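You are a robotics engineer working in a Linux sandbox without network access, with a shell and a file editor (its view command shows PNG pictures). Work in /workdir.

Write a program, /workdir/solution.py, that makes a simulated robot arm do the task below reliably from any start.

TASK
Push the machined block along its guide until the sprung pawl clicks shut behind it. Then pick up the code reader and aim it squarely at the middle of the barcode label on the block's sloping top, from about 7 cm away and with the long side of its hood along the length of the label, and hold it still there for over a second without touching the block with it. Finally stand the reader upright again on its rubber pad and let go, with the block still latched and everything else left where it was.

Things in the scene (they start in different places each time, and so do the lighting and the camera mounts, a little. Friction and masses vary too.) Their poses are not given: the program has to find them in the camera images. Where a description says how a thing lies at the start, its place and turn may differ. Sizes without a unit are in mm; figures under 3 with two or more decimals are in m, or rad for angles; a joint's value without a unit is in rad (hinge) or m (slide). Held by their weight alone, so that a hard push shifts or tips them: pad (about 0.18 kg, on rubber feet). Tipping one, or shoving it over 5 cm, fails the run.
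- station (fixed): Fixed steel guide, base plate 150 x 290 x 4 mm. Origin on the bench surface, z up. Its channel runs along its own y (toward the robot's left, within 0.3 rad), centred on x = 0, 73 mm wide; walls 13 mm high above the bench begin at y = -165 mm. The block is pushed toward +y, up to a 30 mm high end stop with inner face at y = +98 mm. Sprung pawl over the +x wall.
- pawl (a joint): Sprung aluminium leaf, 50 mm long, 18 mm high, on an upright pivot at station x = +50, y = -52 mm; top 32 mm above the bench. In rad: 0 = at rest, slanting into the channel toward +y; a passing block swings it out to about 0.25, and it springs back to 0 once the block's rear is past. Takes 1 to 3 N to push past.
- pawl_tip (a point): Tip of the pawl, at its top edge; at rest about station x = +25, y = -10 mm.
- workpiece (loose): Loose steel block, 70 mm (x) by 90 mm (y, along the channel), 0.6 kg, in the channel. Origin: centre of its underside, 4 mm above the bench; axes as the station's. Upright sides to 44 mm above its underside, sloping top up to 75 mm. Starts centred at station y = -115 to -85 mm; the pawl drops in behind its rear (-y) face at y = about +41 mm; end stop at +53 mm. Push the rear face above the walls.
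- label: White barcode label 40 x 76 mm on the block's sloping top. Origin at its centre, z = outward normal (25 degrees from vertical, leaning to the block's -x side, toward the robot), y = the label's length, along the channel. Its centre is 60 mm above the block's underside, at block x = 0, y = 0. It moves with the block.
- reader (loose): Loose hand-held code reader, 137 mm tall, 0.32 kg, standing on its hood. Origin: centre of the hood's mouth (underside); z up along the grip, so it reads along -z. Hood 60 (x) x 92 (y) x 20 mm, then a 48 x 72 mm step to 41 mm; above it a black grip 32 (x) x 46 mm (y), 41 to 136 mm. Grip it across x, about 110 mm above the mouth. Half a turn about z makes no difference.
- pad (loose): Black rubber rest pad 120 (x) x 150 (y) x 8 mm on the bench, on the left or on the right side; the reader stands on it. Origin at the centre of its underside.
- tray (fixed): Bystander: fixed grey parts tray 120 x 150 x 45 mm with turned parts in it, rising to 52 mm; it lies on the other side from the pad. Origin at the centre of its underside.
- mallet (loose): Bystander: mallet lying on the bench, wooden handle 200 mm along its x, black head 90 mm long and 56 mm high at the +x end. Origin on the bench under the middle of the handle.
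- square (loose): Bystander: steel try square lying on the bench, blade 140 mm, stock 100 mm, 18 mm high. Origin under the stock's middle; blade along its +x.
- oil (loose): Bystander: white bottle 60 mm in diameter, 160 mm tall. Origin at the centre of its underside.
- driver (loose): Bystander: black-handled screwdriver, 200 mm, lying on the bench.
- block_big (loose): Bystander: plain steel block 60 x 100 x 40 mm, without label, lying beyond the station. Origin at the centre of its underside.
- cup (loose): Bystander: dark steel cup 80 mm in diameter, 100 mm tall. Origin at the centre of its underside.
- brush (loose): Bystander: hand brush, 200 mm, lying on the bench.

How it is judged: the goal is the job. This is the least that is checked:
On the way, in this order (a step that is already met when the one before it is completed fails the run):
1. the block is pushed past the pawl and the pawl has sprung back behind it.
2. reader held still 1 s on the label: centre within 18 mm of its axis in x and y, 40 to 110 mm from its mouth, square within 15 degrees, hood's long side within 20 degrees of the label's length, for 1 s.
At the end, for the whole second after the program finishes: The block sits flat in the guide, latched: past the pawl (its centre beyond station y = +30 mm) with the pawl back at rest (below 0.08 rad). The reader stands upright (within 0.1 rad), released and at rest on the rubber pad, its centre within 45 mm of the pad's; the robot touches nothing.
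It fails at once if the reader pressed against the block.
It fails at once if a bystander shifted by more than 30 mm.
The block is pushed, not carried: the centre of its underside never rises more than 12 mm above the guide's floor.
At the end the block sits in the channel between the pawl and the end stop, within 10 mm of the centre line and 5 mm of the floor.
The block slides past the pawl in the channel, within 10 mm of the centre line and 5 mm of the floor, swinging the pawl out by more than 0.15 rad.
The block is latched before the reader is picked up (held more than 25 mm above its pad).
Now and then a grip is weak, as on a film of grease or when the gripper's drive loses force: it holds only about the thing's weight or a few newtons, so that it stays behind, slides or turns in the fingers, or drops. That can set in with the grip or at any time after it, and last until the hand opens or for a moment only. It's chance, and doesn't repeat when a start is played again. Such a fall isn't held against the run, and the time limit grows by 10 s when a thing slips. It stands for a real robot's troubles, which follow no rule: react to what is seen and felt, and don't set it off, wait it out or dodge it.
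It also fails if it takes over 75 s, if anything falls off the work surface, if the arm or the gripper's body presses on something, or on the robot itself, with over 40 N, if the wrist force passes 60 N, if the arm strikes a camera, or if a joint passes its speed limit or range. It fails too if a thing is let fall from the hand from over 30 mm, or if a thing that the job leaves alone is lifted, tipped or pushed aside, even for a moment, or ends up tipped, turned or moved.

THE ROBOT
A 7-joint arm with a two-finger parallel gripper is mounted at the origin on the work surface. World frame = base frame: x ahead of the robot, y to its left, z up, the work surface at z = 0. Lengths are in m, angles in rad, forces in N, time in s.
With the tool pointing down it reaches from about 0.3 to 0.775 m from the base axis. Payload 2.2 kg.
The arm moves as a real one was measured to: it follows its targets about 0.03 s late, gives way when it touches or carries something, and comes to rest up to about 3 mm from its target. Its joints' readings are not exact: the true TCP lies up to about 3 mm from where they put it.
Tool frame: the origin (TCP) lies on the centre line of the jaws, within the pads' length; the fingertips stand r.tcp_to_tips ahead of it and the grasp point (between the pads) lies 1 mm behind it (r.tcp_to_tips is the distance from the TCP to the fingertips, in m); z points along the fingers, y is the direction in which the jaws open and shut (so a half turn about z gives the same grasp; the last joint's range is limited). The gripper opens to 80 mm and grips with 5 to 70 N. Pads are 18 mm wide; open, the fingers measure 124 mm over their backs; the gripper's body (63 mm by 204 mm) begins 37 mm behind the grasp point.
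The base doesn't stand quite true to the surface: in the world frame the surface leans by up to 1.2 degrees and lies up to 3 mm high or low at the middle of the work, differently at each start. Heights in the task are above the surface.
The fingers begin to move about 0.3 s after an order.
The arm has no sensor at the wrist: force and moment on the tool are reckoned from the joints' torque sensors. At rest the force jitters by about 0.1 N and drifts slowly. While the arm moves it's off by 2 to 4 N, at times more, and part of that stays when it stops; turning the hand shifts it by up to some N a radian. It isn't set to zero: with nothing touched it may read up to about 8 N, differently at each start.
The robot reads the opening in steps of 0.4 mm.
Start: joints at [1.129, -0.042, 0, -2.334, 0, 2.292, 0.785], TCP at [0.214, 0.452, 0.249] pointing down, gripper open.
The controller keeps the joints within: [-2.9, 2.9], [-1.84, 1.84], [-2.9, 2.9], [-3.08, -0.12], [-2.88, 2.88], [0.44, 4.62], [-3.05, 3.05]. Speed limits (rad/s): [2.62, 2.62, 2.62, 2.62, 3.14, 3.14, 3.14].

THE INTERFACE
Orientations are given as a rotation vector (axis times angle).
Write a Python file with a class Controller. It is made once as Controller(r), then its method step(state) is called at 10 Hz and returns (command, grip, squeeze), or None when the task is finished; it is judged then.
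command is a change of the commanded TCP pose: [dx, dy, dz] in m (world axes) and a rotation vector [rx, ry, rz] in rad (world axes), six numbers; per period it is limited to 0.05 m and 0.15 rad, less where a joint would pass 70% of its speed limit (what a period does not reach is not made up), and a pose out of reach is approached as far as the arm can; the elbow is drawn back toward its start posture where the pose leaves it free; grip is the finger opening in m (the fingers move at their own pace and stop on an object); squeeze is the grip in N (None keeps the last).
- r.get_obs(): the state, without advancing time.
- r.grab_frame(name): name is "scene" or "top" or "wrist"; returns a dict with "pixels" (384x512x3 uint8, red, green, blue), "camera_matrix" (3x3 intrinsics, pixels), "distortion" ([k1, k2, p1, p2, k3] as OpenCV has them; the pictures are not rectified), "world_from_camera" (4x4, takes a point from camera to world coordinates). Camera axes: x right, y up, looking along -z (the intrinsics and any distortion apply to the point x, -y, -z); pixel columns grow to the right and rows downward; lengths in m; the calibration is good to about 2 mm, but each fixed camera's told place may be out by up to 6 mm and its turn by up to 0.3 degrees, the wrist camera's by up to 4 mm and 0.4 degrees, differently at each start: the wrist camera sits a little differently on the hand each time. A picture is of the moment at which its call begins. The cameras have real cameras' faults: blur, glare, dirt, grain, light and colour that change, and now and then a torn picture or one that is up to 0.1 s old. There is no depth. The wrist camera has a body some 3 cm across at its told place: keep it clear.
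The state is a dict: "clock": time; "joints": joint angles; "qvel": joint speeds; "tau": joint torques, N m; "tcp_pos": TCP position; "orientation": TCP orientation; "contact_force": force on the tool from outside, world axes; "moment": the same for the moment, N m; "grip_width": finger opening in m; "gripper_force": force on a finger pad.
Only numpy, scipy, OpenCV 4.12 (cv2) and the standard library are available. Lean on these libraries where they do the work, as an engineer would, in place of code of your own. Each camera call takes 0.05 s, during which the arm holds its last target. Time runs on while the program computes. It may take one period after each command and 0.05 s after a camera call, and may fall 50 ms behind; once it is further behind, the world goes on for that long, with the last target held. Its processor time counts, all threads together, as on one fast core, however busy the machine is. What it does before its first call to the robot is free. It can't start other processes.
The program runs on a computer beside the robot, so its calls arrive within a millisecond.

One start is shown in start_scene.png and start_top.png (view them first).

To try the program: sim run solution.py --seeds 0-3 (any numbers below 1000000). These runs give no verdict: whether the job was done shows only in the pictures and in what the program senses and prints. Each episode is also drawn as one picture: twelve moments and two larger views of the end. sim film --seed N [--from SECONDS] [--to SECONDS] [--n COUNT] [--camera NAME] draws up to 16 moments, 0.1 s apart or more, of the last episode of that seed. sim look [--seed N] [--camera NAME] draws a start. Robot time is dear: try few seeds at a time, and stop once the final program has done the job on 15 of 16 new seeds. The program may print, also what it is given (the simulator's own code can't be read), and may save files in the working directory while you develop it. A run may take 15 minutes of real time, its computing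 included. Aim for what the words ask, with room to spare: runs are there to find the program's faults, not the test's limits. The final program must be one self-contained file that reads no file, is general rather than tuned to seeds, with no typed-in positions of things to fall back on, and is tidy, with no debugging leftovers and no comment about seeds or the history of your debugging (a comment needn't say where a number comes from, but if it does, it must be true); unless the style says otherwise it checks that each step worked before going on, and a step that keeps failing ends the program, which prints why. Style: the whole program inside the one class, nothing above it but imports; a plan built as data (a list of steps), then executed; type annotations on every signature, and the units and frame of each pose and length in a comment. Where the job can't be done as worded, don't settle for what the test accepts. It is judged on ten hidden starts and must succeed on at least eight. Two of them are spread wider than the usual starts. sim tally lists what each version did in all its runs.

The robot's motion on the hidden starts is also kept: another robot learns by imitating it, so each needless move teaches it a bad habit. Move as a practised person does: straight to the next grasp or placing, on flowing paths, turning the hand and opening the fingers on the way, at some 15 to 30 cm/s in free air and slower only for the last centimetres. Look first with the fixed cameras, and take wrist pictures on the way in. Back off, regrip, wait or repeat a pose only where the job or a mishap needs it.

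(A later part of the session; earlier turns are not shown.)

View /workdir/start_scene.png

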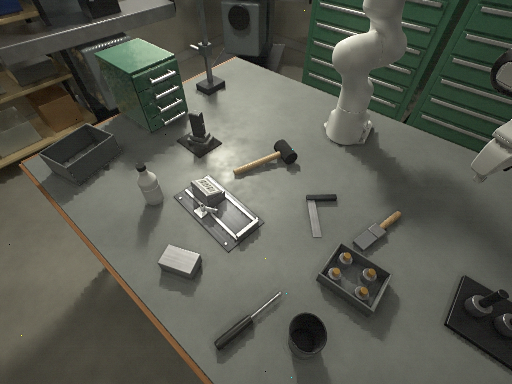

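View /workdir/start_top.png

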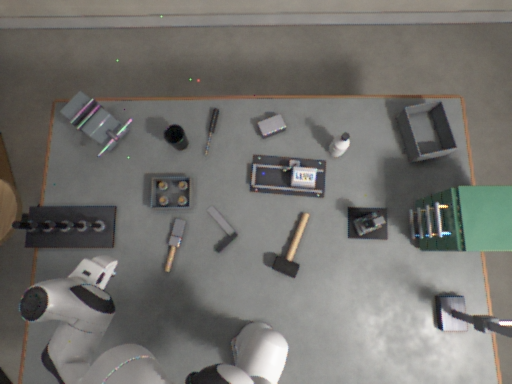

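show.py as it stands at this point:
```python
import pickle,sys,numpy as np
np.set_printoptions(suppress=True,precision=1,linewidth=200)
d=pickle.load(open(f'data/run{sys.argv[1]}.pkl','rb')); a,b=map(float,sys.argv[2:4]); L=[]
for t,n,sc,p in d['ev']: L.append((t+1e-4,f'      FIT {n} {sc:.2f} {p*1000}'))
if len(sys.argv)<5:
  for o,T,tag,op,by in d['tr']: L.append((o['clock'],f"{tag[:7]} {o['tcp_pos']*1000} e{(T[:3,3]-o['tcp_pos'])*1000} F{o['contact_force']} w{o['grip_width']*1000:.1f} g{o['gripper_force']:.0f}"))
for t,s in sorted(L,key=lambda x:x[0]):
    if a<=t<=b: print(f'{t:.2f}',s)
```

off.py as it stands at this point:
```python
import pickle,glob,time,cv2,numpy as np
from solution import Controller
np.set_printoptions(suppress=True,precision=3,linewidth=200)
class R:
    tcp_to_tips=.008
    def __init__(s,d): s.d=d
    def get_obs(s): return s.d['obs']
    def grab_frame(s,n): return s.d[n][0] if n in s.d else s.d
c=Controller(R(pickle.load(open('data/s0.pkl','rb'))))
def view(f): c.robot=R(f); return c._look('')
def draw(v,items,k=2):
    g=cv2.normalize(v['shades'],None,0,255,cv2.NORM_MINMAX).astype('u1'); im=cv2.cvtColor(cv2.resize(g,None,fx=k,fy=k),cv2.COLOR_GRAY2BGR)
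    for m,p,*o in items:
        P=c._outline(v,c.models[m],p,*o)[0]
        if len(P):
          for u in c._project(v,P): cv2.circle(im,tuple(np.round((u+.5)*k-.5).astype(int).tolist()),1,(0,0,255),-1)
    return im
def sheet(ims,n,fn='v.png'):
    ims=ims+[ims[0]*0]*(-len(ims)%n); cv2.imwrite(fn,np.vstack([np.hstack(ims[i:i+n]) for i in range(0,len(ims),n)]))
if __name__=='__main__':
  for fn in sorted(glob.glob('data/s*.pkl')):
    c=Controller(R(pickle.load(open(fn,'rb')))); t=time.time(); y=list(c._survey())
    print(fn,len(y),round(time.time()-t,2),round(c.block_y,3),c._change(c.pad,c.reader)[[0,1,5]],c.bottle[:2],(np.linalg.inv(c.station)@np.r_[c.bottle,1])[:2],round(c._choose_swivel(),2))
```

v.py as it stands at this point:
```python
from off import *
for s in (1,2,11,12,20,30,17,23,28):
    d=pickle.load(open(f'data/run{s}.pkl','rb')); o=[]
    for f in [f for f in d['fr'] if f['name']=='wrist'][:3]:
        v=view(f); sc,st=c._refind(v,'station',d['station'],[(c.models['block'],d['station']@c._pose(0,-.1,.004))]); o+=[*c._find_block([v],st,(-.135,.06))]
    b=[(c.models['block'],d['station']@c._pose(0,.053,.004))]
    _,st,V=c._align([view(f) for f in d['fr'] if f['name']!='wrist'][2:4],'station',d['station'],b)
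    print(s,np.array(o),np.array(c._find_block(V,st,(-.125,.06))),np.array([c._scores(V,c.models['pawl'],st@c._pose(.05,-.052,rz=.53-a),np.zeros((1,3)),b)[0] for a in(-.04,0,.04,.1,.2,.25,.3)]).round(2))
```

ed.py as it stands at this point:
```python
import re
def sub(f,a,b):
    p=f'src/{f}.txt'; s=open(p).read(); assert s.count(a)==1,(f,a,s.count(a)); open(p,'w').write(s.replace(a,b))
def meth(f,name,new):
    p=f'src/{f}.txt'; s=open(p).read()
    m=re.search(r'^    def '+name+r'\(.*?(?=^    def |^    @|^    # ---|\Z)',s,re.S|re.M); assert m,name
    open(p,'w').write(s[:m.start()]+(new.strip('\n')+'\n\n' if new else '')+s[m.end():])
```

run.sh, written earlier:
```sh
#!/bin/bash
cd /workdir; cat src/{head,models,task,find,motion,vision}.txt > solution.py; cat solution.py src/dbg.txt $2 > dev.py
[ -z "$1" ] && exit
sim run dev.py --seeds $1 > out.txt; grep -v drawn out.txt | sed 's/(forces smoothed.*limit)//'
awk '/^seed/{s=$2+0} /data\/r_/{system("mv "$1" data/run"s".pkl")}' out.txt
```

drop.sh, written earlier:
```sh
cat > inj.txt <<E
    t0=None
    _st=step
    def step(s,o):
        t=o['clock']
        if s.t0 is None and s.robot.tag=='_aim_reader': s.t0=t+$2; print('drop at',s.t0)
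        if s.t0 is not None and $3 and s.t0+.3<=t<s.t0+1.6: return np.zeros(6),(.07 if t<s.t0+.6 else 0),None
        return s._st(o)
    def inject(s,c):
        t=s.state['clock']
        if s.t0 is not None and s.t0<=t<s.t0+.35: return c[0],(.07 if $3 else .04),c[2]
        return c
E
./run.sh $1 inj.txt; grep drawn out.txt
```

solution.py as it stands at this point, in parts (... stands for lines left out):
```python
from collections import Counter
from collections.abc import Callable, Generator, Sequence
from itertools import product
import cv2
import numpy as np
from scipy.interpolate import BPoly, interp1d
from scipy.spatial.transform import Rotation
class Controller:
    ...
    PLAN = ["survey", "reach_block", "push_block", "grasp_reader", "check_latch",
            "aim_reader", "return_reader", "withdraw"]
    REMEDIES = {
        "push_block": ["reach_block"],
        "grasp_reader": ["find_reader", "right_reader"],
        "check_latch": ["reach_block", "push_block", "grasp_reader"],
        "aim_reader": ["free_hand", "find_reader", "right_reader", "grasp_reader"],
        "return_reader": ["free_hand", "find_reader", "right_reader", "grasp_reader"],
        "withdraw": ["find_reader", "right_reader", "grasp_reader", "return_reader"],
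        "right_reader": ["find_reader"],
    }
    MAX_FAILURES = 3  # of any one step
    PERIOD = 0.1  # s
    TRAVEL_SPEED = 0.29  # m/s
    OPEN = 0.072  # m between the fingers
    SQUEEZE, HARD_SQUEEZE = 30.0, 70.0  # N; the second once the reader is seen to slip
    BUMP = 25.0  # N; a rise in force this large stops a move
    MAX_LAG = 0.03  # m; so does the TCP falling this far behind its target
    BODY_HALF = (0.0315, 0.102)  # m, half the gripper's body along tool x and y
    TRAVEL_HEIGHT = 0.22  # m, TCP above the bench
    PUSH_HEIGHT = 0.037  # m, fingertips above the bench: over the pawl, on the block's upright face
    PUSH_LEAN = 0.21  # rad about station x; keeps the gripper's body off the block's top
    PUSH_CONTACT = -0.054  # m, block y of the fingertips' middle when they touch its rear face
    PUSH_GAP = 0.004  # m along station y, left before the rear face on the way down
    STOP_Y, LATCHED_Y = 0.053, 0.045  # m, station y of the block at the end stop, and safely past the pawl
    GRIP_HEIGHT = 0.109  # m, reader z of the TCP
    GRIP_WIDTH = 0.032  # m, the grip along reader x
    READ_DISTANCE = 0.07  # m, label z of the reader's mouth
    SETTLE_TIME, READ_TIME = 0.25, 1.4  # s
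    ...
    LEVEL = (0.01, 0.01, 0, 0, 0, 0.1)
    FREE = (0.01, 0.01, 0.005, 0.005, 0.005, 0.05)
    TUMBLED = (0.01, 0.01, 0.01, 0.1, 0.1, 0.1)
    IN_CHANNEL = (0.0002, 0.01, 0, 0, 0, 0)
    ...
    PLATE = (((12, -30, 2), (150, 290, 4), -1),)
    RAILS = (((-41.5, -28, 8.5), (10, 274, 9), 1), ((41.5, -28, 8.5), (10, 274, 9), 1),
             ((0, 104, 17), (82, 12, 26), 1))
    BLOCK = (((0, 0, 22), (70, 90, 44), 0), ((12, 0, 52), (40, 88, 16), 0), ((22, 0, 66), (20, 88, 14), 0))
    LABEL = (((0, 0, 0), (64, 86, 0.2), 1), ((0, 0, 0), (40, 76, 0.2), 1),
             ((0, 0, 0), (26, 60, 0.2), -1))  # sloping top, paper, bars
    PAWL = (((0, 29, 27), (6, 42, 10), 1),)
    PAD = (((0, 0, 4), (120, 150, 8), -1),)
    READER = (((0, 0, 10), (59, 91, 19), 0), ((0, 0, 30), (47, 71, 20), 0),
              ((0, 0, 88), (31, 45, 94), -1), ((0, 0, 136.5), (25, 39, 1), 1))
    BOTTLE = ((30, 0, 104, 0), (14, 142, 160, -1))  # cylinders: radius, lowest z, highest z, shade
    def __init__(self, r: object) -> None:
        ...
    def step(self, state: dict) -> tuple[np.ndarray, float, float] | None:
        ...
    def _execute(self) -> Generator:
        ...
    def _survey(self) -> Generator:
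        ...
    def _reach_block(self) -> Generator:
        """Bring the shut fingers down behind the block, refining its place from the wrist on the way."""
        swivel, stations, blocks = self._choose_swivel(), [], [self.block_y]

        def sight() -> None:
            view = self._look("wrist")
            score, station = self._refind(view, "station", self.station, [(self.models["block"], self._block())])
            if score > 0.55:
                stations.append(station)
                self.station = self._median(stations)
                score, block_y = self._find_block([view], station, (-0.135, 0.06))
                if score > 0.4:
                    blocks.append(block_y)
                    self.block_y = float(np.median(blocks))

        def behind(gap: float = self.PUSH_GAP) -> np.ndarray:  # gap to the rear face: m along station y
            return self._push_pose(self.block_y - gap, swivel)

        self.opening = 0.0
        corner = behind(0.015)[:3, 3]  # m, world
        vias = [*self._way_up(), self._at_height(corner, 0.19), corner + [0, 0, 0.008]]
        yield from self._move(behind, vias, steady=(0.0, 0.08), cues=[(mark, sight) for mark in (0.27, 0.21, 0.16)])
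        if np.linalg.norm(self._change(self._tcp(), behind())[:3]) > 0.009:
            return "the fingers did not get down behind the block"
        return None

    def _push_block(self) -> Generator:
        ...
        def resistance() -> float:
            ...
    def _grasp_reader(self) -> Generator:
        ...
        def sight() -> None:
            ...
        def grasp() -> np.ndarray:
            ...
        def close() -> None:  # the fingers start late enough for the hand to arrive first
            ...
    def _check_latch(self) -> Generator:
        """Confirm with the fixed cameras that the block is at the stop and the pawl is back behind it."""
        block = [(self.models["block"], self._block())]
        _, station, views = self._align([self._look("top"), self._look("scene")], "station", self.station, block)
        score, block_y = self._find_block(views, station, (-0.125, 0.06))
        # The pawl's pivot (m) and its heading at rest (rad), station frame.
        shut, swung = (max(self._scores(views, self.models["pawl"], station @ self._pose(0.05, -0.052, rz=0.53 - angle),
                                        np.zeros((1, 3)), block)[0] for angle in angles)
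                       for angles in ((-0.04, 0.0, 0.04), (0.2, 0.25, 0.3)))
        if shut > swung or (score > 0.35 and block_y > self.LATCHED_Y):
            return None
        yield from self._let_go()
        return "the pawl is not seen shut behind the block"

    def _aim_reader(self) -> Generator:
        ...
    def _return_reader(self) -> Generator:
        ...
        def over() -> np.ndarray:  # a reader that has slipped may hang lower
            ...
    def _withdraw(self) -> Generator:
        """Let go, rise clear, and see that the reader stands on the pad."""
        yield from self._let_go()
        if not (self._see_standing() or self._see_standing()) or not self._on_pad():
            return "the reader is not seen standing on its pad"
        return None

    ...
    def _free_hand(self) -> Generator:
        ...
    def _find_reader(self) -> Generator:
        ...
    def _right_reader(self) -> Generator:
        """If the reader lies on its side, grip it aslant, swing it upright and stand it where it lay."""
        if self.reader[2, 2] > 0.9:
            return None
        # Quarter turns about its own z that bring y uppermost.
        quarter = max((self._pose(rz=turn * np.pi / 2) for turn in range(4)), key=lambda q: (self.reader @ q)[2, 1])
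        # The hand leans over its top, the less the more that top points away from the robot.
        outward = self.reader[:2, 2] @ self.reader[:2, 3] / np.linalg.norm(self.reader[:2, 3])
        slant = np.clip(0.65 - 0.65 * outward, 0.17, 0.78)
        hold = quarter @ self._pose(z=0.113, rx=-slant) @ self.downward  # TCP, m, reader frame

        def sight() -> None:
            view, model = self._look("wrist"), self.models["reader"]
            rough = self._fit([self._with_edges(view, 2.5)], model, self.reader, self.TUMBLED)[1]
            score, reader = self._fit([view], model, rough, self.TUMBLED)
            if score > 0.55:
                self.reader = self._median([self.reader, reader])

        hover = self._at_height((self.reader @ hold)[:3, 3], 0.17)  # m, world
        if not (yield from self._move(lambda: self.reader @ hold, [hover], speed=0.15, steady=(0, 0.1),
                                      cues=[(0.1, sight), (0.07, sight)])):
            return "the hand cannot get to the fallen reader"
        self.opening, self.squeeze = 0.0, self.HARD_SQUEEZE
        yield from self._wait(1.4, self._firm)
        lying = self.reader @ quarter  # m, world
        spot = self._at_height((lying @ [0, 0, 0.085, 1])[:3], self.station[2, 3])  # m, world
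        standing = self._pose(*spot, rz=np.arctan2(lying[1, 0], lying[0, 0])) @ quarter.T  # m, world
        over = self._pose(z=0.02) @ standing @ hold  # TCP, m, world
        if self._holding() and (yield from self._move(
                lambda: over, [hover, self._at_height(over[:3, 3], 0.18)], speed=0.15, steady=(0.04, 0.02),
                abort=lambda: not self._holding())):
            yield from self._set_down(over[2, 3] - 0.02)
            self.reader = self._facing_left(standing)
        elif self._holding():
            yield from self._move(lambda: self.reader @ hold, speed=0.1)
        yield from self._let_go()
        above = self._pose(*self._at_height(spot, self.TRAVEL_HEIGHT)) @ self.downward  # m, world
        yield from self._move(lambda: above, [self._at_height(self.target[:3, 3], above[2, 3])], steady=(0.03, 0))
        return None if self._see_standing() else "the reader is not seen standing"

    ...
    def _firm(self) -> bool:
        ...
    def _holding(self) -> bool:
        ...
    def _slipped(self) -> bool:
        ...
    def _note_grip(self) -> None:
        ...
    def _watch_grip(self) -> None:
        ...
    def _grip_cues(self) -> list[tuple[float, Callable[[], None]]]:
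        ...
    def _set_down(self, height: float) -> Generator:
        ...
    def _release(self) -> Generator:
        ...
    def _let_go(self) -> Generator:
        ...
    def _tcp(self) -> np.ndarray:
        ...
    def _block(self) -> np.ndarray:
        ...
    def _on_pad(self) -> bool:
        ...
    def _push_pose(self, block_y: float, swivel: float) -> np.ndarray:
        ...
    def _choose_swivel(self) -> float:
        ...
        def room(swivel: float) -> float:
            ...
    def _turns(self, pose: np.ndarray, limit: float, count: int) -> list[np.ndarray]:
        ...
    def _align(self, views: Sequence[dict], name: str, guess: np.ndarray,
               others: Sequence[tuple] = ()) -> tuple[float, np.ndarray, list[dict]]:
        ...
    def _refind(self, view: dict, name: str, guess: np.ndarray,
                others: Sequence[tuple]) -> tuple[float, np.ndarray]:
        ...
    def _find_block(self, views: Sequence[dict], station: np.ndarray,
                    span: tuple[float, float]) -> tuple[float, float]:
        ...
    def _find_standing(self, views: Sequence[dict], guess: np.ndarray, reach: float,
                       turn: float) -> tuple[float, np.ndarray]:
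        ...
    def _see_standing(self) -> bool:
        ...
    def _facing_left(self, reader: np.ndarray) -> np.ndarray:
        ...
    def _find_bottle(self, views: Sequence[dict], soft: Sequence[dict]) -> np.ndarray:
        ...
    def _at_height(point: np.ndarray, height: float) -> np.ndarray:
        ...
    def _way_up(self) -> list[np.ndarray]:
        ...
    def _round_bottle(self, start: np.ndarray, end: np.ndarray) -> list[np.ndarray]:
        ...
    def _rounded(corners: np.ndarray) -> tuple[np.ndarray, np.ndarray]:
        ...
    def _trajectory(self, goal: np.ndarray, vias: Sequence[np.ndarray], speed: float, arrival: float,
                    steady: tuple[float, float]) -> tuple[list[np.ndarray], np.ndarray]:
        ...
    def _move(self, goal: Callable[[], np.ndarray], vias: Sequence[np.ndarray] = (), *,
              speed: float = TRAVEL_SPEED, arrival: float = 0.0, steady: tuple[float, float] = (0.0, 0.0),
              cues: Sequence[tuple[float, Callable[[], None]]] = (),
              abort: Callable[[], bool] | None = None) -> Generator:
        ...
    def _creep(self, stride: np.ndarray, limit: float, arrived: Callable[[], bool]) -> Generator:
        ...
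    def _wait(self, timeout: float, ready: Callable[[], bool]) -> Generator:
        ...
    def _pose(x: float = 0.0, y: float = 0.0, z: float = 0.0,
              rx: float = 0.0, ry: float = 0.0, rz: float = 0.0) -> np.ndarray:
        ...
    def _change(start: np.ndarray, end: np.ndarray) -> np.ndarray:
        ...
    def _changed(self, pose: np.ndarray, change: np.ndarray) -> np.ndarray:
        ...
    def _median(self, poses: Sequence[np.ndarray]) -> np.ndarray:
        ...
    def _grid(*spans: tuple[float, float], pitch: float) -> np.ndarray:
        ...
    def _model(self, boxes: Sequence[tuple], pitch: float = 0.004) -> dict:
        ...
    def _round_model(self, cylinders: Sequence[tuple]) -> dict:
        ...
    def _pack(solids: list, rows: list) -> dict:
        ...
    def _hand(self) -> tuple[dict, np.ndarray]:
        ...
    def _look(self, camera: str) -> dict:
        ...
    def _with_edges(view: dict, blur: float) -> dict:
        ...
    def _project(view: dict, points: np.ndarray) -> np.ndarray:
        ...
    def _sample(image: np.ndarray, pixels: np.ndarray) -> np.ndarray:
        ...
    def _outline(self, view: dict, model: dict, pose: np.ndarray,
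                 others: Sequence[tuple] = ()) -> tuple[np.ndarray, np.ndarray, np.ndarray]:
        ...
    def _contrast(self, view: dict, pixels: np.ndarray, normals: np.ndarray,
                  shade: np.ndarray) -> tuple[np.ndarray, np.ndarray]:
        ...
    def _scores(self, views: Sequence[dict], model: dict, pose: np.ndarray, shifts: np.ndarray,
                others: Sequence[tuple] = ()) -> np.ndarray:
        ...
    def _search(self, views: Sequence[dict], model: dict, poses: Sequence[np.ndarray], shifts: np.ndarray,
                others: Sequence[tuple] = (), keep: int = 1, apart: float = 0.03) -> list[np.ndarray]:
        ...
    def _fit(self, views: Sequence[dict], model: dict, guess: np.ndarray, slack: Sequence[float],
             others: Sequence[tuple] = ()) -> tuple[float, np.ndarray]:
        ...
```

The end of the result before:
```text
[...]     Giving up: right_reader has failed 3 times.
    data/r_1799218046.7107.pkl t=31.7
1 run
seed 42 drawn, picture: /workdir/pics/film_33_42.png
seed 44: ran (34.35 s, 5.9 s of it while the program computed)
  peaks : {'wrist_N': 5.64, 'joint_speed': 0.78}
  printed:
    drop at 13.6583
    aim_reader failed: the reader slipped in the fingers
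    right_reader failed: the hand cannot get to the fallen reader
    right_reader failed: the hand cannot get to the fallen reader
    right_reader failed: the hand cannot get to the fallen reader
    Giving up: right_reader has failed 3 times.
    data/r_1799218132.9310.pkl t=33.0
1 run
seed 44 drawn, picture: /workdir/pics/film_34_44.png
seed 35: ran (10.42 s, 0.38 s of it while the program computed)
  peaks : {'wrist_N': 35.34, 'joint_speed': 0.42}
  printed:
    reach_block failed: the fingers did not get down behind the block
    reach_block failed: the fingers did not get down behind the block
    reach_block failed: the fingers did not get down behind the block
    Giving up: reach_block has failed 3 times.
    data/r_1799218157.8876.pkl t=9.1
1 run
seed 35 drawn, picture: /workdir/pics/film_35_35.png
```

```bash
cd /workdir; python3 show.py 35 0 10 f | grep -v pad; python3 show.py 35 4 5.2; cat > v.py <<'E'
from off import *
import sys
np.set_printoptions(precision=2)
ims=[]
for s in sys.argv[1:]:
    d=pickle.load(open(f'data/run{s}.pkl','rb')); print(s,d['reader'][:3,2],d['reader'][:3,3])
    print([(round(e[0],1),round(e[2],2)) for e in d['ev'] if e[1]=='reader' and e[2]>.44 and e[0]>10])
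    for t in [t for t in d['tr'] if t[2]=='_right_reader'][:60:4]: print(round(t[0]['clock'],1),t[0]['joints'],t[0]['tcp_pos'],(1000*(t[1][:3,3]-t[0]['tcp_pos'])).round())
    F=[f for f in d['fr'] if f['tag'] in('_find_reader','_right_reader')]; i=[f['name'] for f in F].index('scene')
    ims+=[draw(view(f),[('reader',d['reader'])],1.3) for f in F[i-1:i+1]]
sheet(ims[::2]+ims[1::2],len(ims)//2)
E
python3 v.py 40 42 44
```

View /workdir/v.png

```text
0.05       FIT station 0.72 [552.9 -84.1   0.    0.    0.  265.2]
0.05       FIT station 0.63 [550.4 -91.9   0.    0.    0.  283.6]
0.05       FIT station 0.63 [556.9 -99.    0.    0.    0.  263.2]
0.05       FIT station 0.55 [552.5 -99.7   0.    0.    0.  284.3]
0.05       FIT label 0.62 [ 583.5 -197.4   64.    59.9 -433.6  270. ]
0.05       FIT reader 0.58 [445.1 340.5   8.    0.    0.  -37. ]
0.05       FIT reader 0.59 [443.8 341.1   8.    0.    0.   20.6]
0.05       FIT bottle 0.37 [ 492.8 -412.7    0.     0.     0.    10. ]
0.05       FIT bottle 0.31 [ 485.1 -411.7    0.     0.     0.     7.2]
0.05       FIT bottle 0.35 [ 494.2 -418.3    0.     0.     0.     9.8]
0.05       FIT bottle 0.30 [ 485.7 -412.     0.     0.     0.     7.9]
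0.05       FIT bottle 0.22 [ 865.2 -606.9    0.     0.     0.     0.2]
0.05       FIT bottle 0.22 [ 885.2 -608.7    0.     0.     0.    -7. ]
0.05       FIT bottle 0.36 [ 458.2 -353.     0.     0.     0.     7. ]
0.05       FIT bottle 0.20 [ 445.6 -376.8    0.     0.     0.     2.5]
0.05       FIT bottle 0.79 [ 696.2 -356.9    0.     0.     0.   -20.1]
0.05       FIT bottle 0.68 [ 694.4 -359.6    0.     0.     0.    25.7]
0.05       FIT bottle 0.79 [ 696.3 -357.     0.     0.     0.   -19.9]
0.05       FIT bottle 0.68 [ 694.7 -358.9    0.     0.     0.    -2.2]
0.05       FIT bottle 0.51 [ 289.8 -115.6    0.     0.     0.    12.5]
0.05       FIT bottle 0.22 [ 286.4 -117.3    0.     0.     0.    -0.1]
0.05       FIT bottle 0.25 [ 605.4 -134.     0.     0.     0.    -6.9]
0.05       FIT bottle 0.19 [ 619.6 -113.7    0.     0.     0.    -3. ]
0.05       FIT bottle 0.30 [739.4 -51.1   0.    0.    0.    5.4]
0.05       FIT bottle 0.20 [736.5 -38.4   0.    0.    0.   -5.1]
0.05       FIT bottle 0.29 [304.3 136.6   0.    0.    0.    4.1]
0.05       FIT bottle 0.21 [280.5 145.9   0.    0.    0.    0.2]
0.05       FIT bottle 0.37 [564.4  12.2   0.    0.    0.   14.5]
0.05       FIT bottle 0.35 [584.4  13.7   0.    0.    0.    2.7]
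0.05       FIT bottle 0.15 [880.3  98.9   0.    0.    0.    1.1]
0.05       FIT bottle 0.24 [883.8 120.2   0.    0.    0.    0.4]
3.08       FIT station 0.88 [551.5 -80.6  -4.5   2.1  -3.1 267.5]
3.08       FIT label 0.42 [ 541.4  -49.8   59.4   60.5 -436.8  262.8]
3.33       FIT station 0.84 [552.1 -81.7  -4.6   4.4  -5.2 266.1]
3.33       FIT label 0.31 [ 582.5 -189.6   59.1   62.3 -439.   260.9]
3.58       FIT station 0.70 [552.8 -83.2  -5.9   5.7  -8.2 266.8]
3.58       FIT label 0.33 [ 584.  -194.1   57.8   63.8 -441.9  261.4]
4.53       FIT station 0.59 [552.7 -83.2  -4.   11.7  -2.3 271.4]
4.53       FIT label 0.15 [ 569.2 -139.3   59.3   70.8 -435.9  264.6]
4.88       FIT station 0.66 [552.9 -83.3  -3.3  18.2  -4.  270.6]
4.88       FIT label 0.19 [ 574.7 -158.1   59.5   76.9 -437.7  262.4]
5.33       FIT station 0.71 [552.8 -84.2  -4.7  16.2  -8.2 273.1]
5.33       FIT label 0.22 [ 552.   -83.    59.4   75.6 -441.8  265.3]
6.38       FIT station 0.76 [552.8 -82.9  -3.5  15.3  -0.3 271.4]
6.38       FIT label 0.19 [ 571.3 -144.    59.8   74.2 -433.9  263.7]
6.83       FIT station 0.75 [552.9 -83.5  -3.1  19.4  -1.2 273.7]
6.83       FIT label 0.30 [ 583.7 -188.3   59.1   78.8 -434.8  265.1]
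7.18       FIT station 0.73 [552.9 -83.3  -3.8  19.8  -5.  272.1]
7.18       FIT label 0.22 [ 553.1  -85.1   60.2   78.8 -438.6  263.5]
4.03 _reach_ [ 589.  -220.2   90.1] e[ 0.   2.  -2.3] F[ 0.3 -0.6 -0.9] w0.4 g0
4.12 _reach_ [ 588.6 -212.8   73.5] e[-1.4  1.4 -3.7] F[-10.2  -1.5  33.7] w0.4 g20
4.22 _reach_ [ 589.1 -212.5   74.8] e[-0.5 -0.3 -1.3] F[ 0.7 -0.4  3.4] w0.4 g1
4.33 _reach_ [ 589.6 -213.1   74.9] e[-0.3 -2.3 -0.5] F[-1.6  1.4  3.3] w0.4 g2
4.42 _reach_ [ 590.6 -217.1   76.4] e[ 0.  -3.   2.9] F[-0.9  0.7 -1. ] w0.4 g0
4.53 _reach_ [ 591.9 -223.    83.8] e[-0.7  0.4  7.5] F[-0.5 -0.2 -2.9] w0.4 g0
4.53       FIT station 0.59 [552.7 -83.2  -4.   11.7  -2.3 271.4]
4.53       FIT label 0.15 [ 569.2 -139.3   59.3   70.8 -435.9  264.6]
4.67 _reach_ [ 592.8 -224.3  102.7] e[-0.8 -0.3  6.4] F[ 0.6 -0.8 -2.1] w0.4 g0
4.78 _reach_ [ 594.4 -224.3  122.2] e[-2.  -1.1  9.9] F[ 1.  -1.1 -2.9] w0.4 g0
4.88 _reach_ [ 594.6 -225.   148.9] e[-2.2  0.   4.8] F[ 1.6 -0.5 -1.1] w0.4 g0
4.88       FIT station 0.66 [552.9 -83.3  -3.3  18.2  -4.  270.6]
4.88       FIT label 0.19 [ 574.7 -158.1   59.5   76.9 -437.7  262.4]
5.03 _reach_ [ 592.7 -224.1  168.2] e[-0.9  1.4  3. ] F[ 0.8 -1.6 -2. ] w0.4 g0
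5.12 _reach_ [ 593.3 -219.7  177.1] e[-2.9  1.9  7.1] F[ 0.6 -0.4 -2.4] w0.4 g0
40 [ 0.92 -0.37 -0.11] [ 0.46 -0.34  0.03]
[(13.0, 0.64), (13.0, 0.53), (13.0, 0.53), (13.0, 0.69), (13.0, 0.56), (13.0, 0.53), (18.2, 0.62), (18.2, 0.48), (18.2, 0.47), (18.2, 0.57), (18.2, 0.46), (18.2, 0.7), (18.2, 0.46), (18.2, 0.49), (18.2, 0.6), (18.2, 0.53), (18.2, 0.44), (21.8, 0.63), (21.8, 0.61), (21.8, 0.47), (21.8, 0.46), (21.8, 0.45), (21.8, 0.68), (21.8, 0.46), (21.8, 0.65), (21.8, 0.47), (21.8, 0.5), (21.8, 0.5)]
15.4 [-0.61 -0.13 -0.04 -2.24 -0.    2.11 -1.43] [ 0.4  -0.3   0.32] [ 1. -2. -1.]
15.8 [-0.61  0.08 -0.03 -2.06  0.03  2.   -1.52] [ 0.43 -0.32  0.28] [ 4. -4.  1.]
16.2 [-0.63  0.38 -0.01 -1.69  0.06  1.65 -1.67] [ 0.46 -0.33  0.26] [ 4. -3.  1.]
16.6 [-0.65  0.72  0.02 -1.22  0.05  1.25 -1.79] [ 0.48 -0.34  0.24] [ 3. -4.  1.]
17.0 [-0.64  1.12  0.04 -0.6   0.01  0.82 -1.89] [ 0.49 -0.34  0.22] [ 15. -11.  -5.]
20.4 [-0.62  1.22  0.03 -0.24  0.06  0.82 -1.7 ] [ 0.54 -0.36  0.26] [ 2. -3. -4.]
23.6 [-0.61  1.24  0.05 -0.12  0.05  0.89 -1.59] [ 0.56 -0.36  0.29] [ 1. -2. -1.]
24.0 [-0.63  1.18  0.07 -0.39  0.03  0.93 -1.71] [ 0.55 -0.36  0.24] [ 16. -12.   3.]
42 [-0.91 -0.39 -0.12] [ 0.37 -0.03  0.03]
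[(17.0, 0.61), (17.0, 0.64), (22.8, 0.48), (22.8, 0.61), (22.8, 0.48), (22.8, 0.47), (22.8, 0.5), (22.8, 0.62), (22.8, 0.47), (22.8, 0.5), (27.7, 0.66), (27.7, 0.51), (27.7, 0.67), (27.7, 0.53)]
19.0 [-0.05 -0.31 -0.   -2.42  0.    2.11 -0.84] [ 0.44 -0.02  0.32] [-2. -1. -1.]
19.4 [-0.07 -0.41 -0.04 -2.61  0.08  2.25 -0.84] [ 0.4  -0.04  0.29] [-4. -1. -3.]
19.8 [-0.07 -0.53 -0.14 -2.84  0.28  2.46 -0.84] [ 0.37 -0.05  0.26] [-3.  1. -2.]
20.2 [-0.01 -0.63 -0.28 -3.02  0.52  2.66 -0.9 ] [ 0.34 -0.05  0.23] [-2.  1. -3.]
20.6 [-0.32 -0.64  0.05 -3.08  1.17  2.59 -1.27] [ 0.32 -0.06  0.21] [ -7.  -1. -13.]
24.8 [-0.79 -0.93  0.6  -2.78  0.51  1.9  -1.36] [ 0.3  -0.04  0.31] [-7.  3.  1.]
25.2 [-0.71 -0.89  0.49 -2.96  0.65  2.12 -1.3 ] [ 0.29 -0.06  0.26] [-6.  4.  3.]
25.6 [-0.74 -0.9   0.51 -3.08  0.99  2.23 -1.37] [ 0.29 -0.06  0.23] [-8. -1.  1.]
26.0 [-1.4  -1.44  1.1  -3.07  1.6   1.52 -1.54] [ 0.3  -0.08  0.22] [-20.  11. -21.]
30.2 [-1.05 -1.17  0.78 -2.86  0.81  1.71 -1.55] [ 0.28 -0.04  0.28] [ 1. -1. -3.]
30.6 [-1.06 -1.1   0.75 -2.99  1.    1.81 -1.48] [ 0.27 -0.05  0.24] [ 1.  0. -2.]
31.0 [-1.15 -1.09  0.81 -3.08  1.28  1.79 -1.48] [ 0.27 -0.06  0.21] [-1. -4. -4.]
31.4 [-1.49 -1.06  1.05 -3.06  1.6   1.64 -1.54] [ 0.29 -0.08  0.19] [-20.  17. -11.]
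44 [-0.99 -0.07 -0.14] [0.44 0.   0.02]
[(17.5, 0.44), (17.5, 0.62), (17.5, 0.47), (17.5, 0.45), (17.5, 0.47), (17.5, 0.65), (17.5, 0.48), (17.5, 0.44), (17.5, 0.44), (23.3, 0.55), (23.3, 0.48), (23.3, 0.45), (23.3, 0.64), (23.3, 0.48), (28.7, 0.47), (28.7, 0.61), (28.7, 0.5), (28.7, 0.5), (28.7, 0.64), (28.7, 0.51)]
19.3 [ 0.19 -0.22 -0.06 -2.33 -0.02  2.12 -0.65] [0.47 0.06 0.32] [-2. -1. -1.]
19.7 [ 0.16 -0.31 -0.07 -2.55  0.04  2.31 -0.58] [0.44 0.04 0.28] [-4. -1. -3.]
20.1 [ 0.15 -0.43 -0.1  -2.79  0.18  2.61 -0.48] [0.41 0.03 0.26] [-3. -1. -2.]
20.5 [ 0.22 -0.48 -0.16 -2.99  0.38  2.94 -0.42] [0.39 0.02 0.23] [-2.  0. -2.]
20.9 [ 0.72 -0.48 -0.53 -3.07  0.84  3.37 -0.61] [0.37 0.02 0.21] [ -8.  -3. -12.]
25.4 [ 1.81 -0.83 -1.24 -2.29  2.29  4.38 -2.84] [0.36 0.03 0.3 ] [-1. -1. -5.]
25.8 [ 1.59 -0.81 -1.18 -2.49  2.23  4.1  -2.62] [0.35 0.02 0.25] [-1.  2. -3.]
26.2 [ 1.33 -0.73 -1.04 -2.69  2.12  3.79 -2.28] [0.34 0.01 0.22] [-1.  2. -3.]
26.6 [ 0.8  -0.53 -0.56 -2.92  1.89  3.38 -1.73] [0.34 0.   0.21] [ -2.   1. -12.]
30.9 [ 1.8  -0.82 -1.21 -2.32  2.35  4.42 -2.91] [0.33 0.03 0.31] [ 1. -2.  1.]
31.2 [ 1.61 -0.82 -1.19 -2.48  2.28  4.17 -2.73] [0.33 0.02 0.26] [-0.  1.  3.]
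31.6 [ 1.38 -0.77 -1.09 -2.64  2.2   3.89 -2.45] [0.33 0.01 0.23] [-0.  0.  3.]
32.0 [ 1.05 -0.64 -0.85 -2.84  2.03  3.53 -2.  ] [0.33 0.01 0.2 ] [-1.  1.  1.]
32.5 [ 0.34 -0.45 -0.16 -2.94  2.18  3.13 -1.85] [0.33 0.   0.19] [ -1.  -1. -18.]
32.9 [-0.09 -0.35  0.14 -2.97  2.76  2.81 -2.22] [ 0.33 -0.    0.16] [ -1.  -1. -18.]
```

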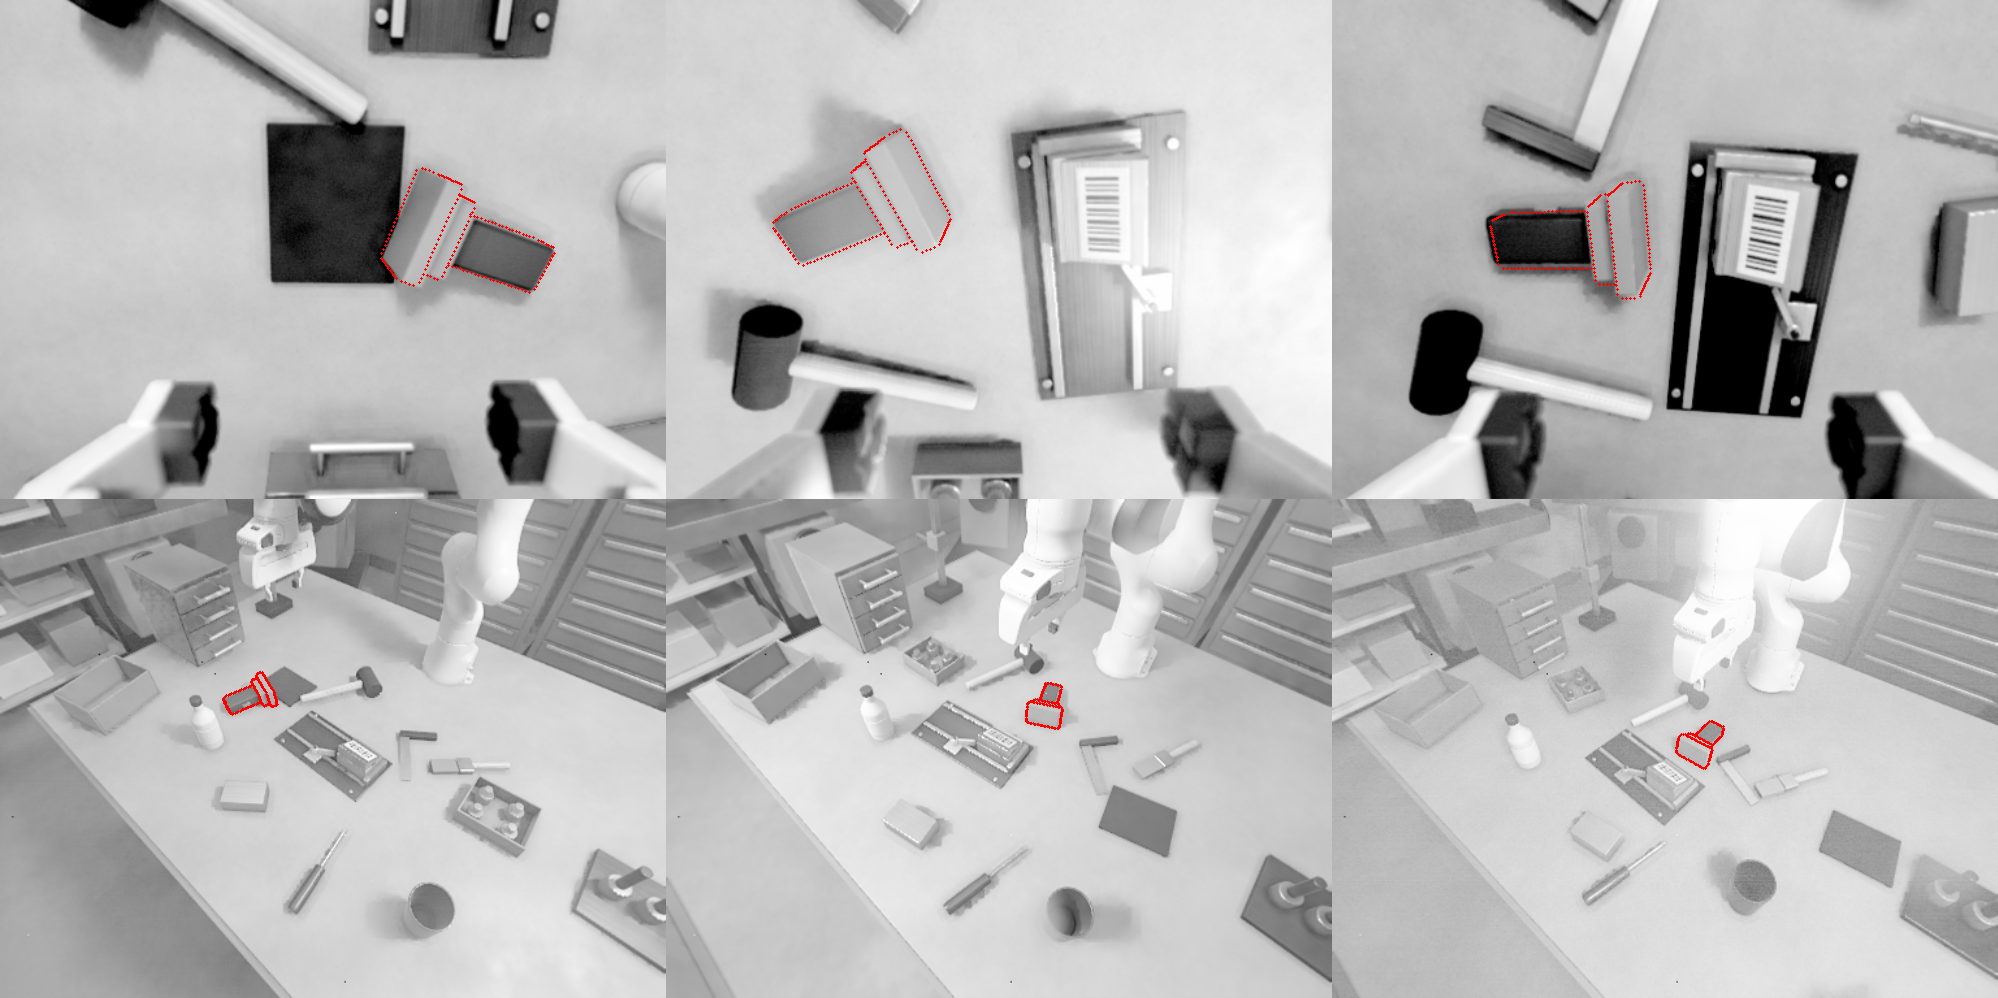

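```bash
cd /workdir; cat > e6.py <<'E'
from ed import *
sub('task','station, (-0.135, 0.06))\n                if score > 0.4:','station, (blocks[0] - 0.02, blocks[0] + 0.02))\n                if score > 0.55:')
sub('task','''            return "the fingers did not get down''','''            self.block_y -= 0.01  # it must be further back than it seemed
            return "the fingers did not get down''')
sub('task','''        yield from self._let_go()
        return "the pawl''','''        if score > 0.35:
            self.block_y = block_y
        yield from self._let_go()
        return "the pawl''')
sub('task','''        # The hand leans over its top, the less the more that top points away from the robot.
        outward = self.reader[:2, 2] @ self.reader[:2, 3] / np.linalg.norm(self.reader[:2, 3])
        slant = np.clip(0.65 - 0.65 * outward, 0.17, 0.78)
        hold = quarter @ self._pose(z=0.113, rx=-slant) @ self.downward  # TCP, m, reader frame
''','''        grip = (self.reader @ [0, 0, 0.113, 1])[:2]  # m, world
        distance = np.linalg.norm(grip)
        if not 0.25 < distance < 0.76:
            return "the reader has fallen out of reach"
        # The hand leans over its top, the less the more that top points away from the robot. Near the
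        # base there is no room to lean: the hand comes straight down, camera reversed, and swings aside.
        outward = self.reader[:2, 2] @ grip / distance
        slant, flip, swing = np.clip(0.65 - 0.65 * outward, 0.38, 0.78), 0.0, 0.0  # rad
        if distance + 0.16 * outward < 0.32:
            slant, flip, swing = -0.03, np.pi, -np.pi / 2
        # TCP pose, m, reader frame.
        hold = quarter @ self._pose(z=0.113, rx=slant - np.pi / 2) @ self._pose(rz=flip) @ self.downward
''')
sub('task','lying[0, 0])) @ quarter.T','lying[0, 0]) + swing) @ quarter.T')
sub('task','grip it aslant, swing','grip it, swing')
E
python3 e6.py; ./run.sh 35 inj.txt; grep drawn out.txt; bash drop.sh 40 -0.001 0; bash drop.sh 42 3.0 1; bash drop.sh 44 3.2 1
```

```text
seed 35: ran (24.27 s, 0.42 s of it while the program computed)
  peaks : {'wrist_N': 8.03, 'joint_speed': 0.54}
  printed:
    aim_reader failed: the reader slipped in the fingers
    Done: block latched, reader held on the label and stood back on its pad.
    data/r_1799218281.5185.pkl t=22.9
1 run
seed 35 drawn, picture: /workdir/pics/film_36_35.png
seed 40: ran (37.9 s, 1.95 s of it while the program computed)
  peaks : {'wrist_N': 7.68, 'joint_speed': 0.73}
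  printed:
    drop at 9.540700000000001
    aim_reader failed: the reader slipped in the fingers
    Done: block latched, reader held on the label and stood back on its pad.
    data/r_1799218370.6467.pkl t=36.5
1 run
seed 40 drawn, picture: /workdir/pics/film_37_40.png
seed 42: ran (23.94 s, 0.44 s of it while the program computed)
  peaks : {'wrist_N': 6.93, 'joint_speed': 0.45}
  printed:
    drop at 13.0917
    aim_reader failed: the reader slipped in the fingers
    aim_reader failed: the reader slipped in the fingers
    grasp_reader failed: the fingers did not close firmly on the reader's grip
    grasp_reader failed: the fingers did not close firmly on the reader's grip
    grasp_reader failed: the fingers did not close firmly on the reader's grip
    Giving up: grasp_reader has failed 3 times.
    data/r_1799218438.3769.pkl t=22.6
1 run
seed 42 drawn, picture: /workdir/pics/film_38_42.png
seed 44: ran (44.89 s, 5.84 s of it while the program computed)
  peaks : {'wrist_N': 42.88, 'joint_speed': 0.77}
  printed:
    drop at 13.6833
    aim_reader failed: the reader slipped in the fingers
    right_reader failed: the reader is not seen standing
    right_reader failed: the hand cannot get to the fallen reader
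    right_reader failed: the hand cannot get to the fallen reader
    Giving up: right_reader has failed 3 times.
    data/r_1799218537.2289.pkl t=43.6
1 run
seed 44 drawn, picture: /workdir/pics/film_39_44.png
```

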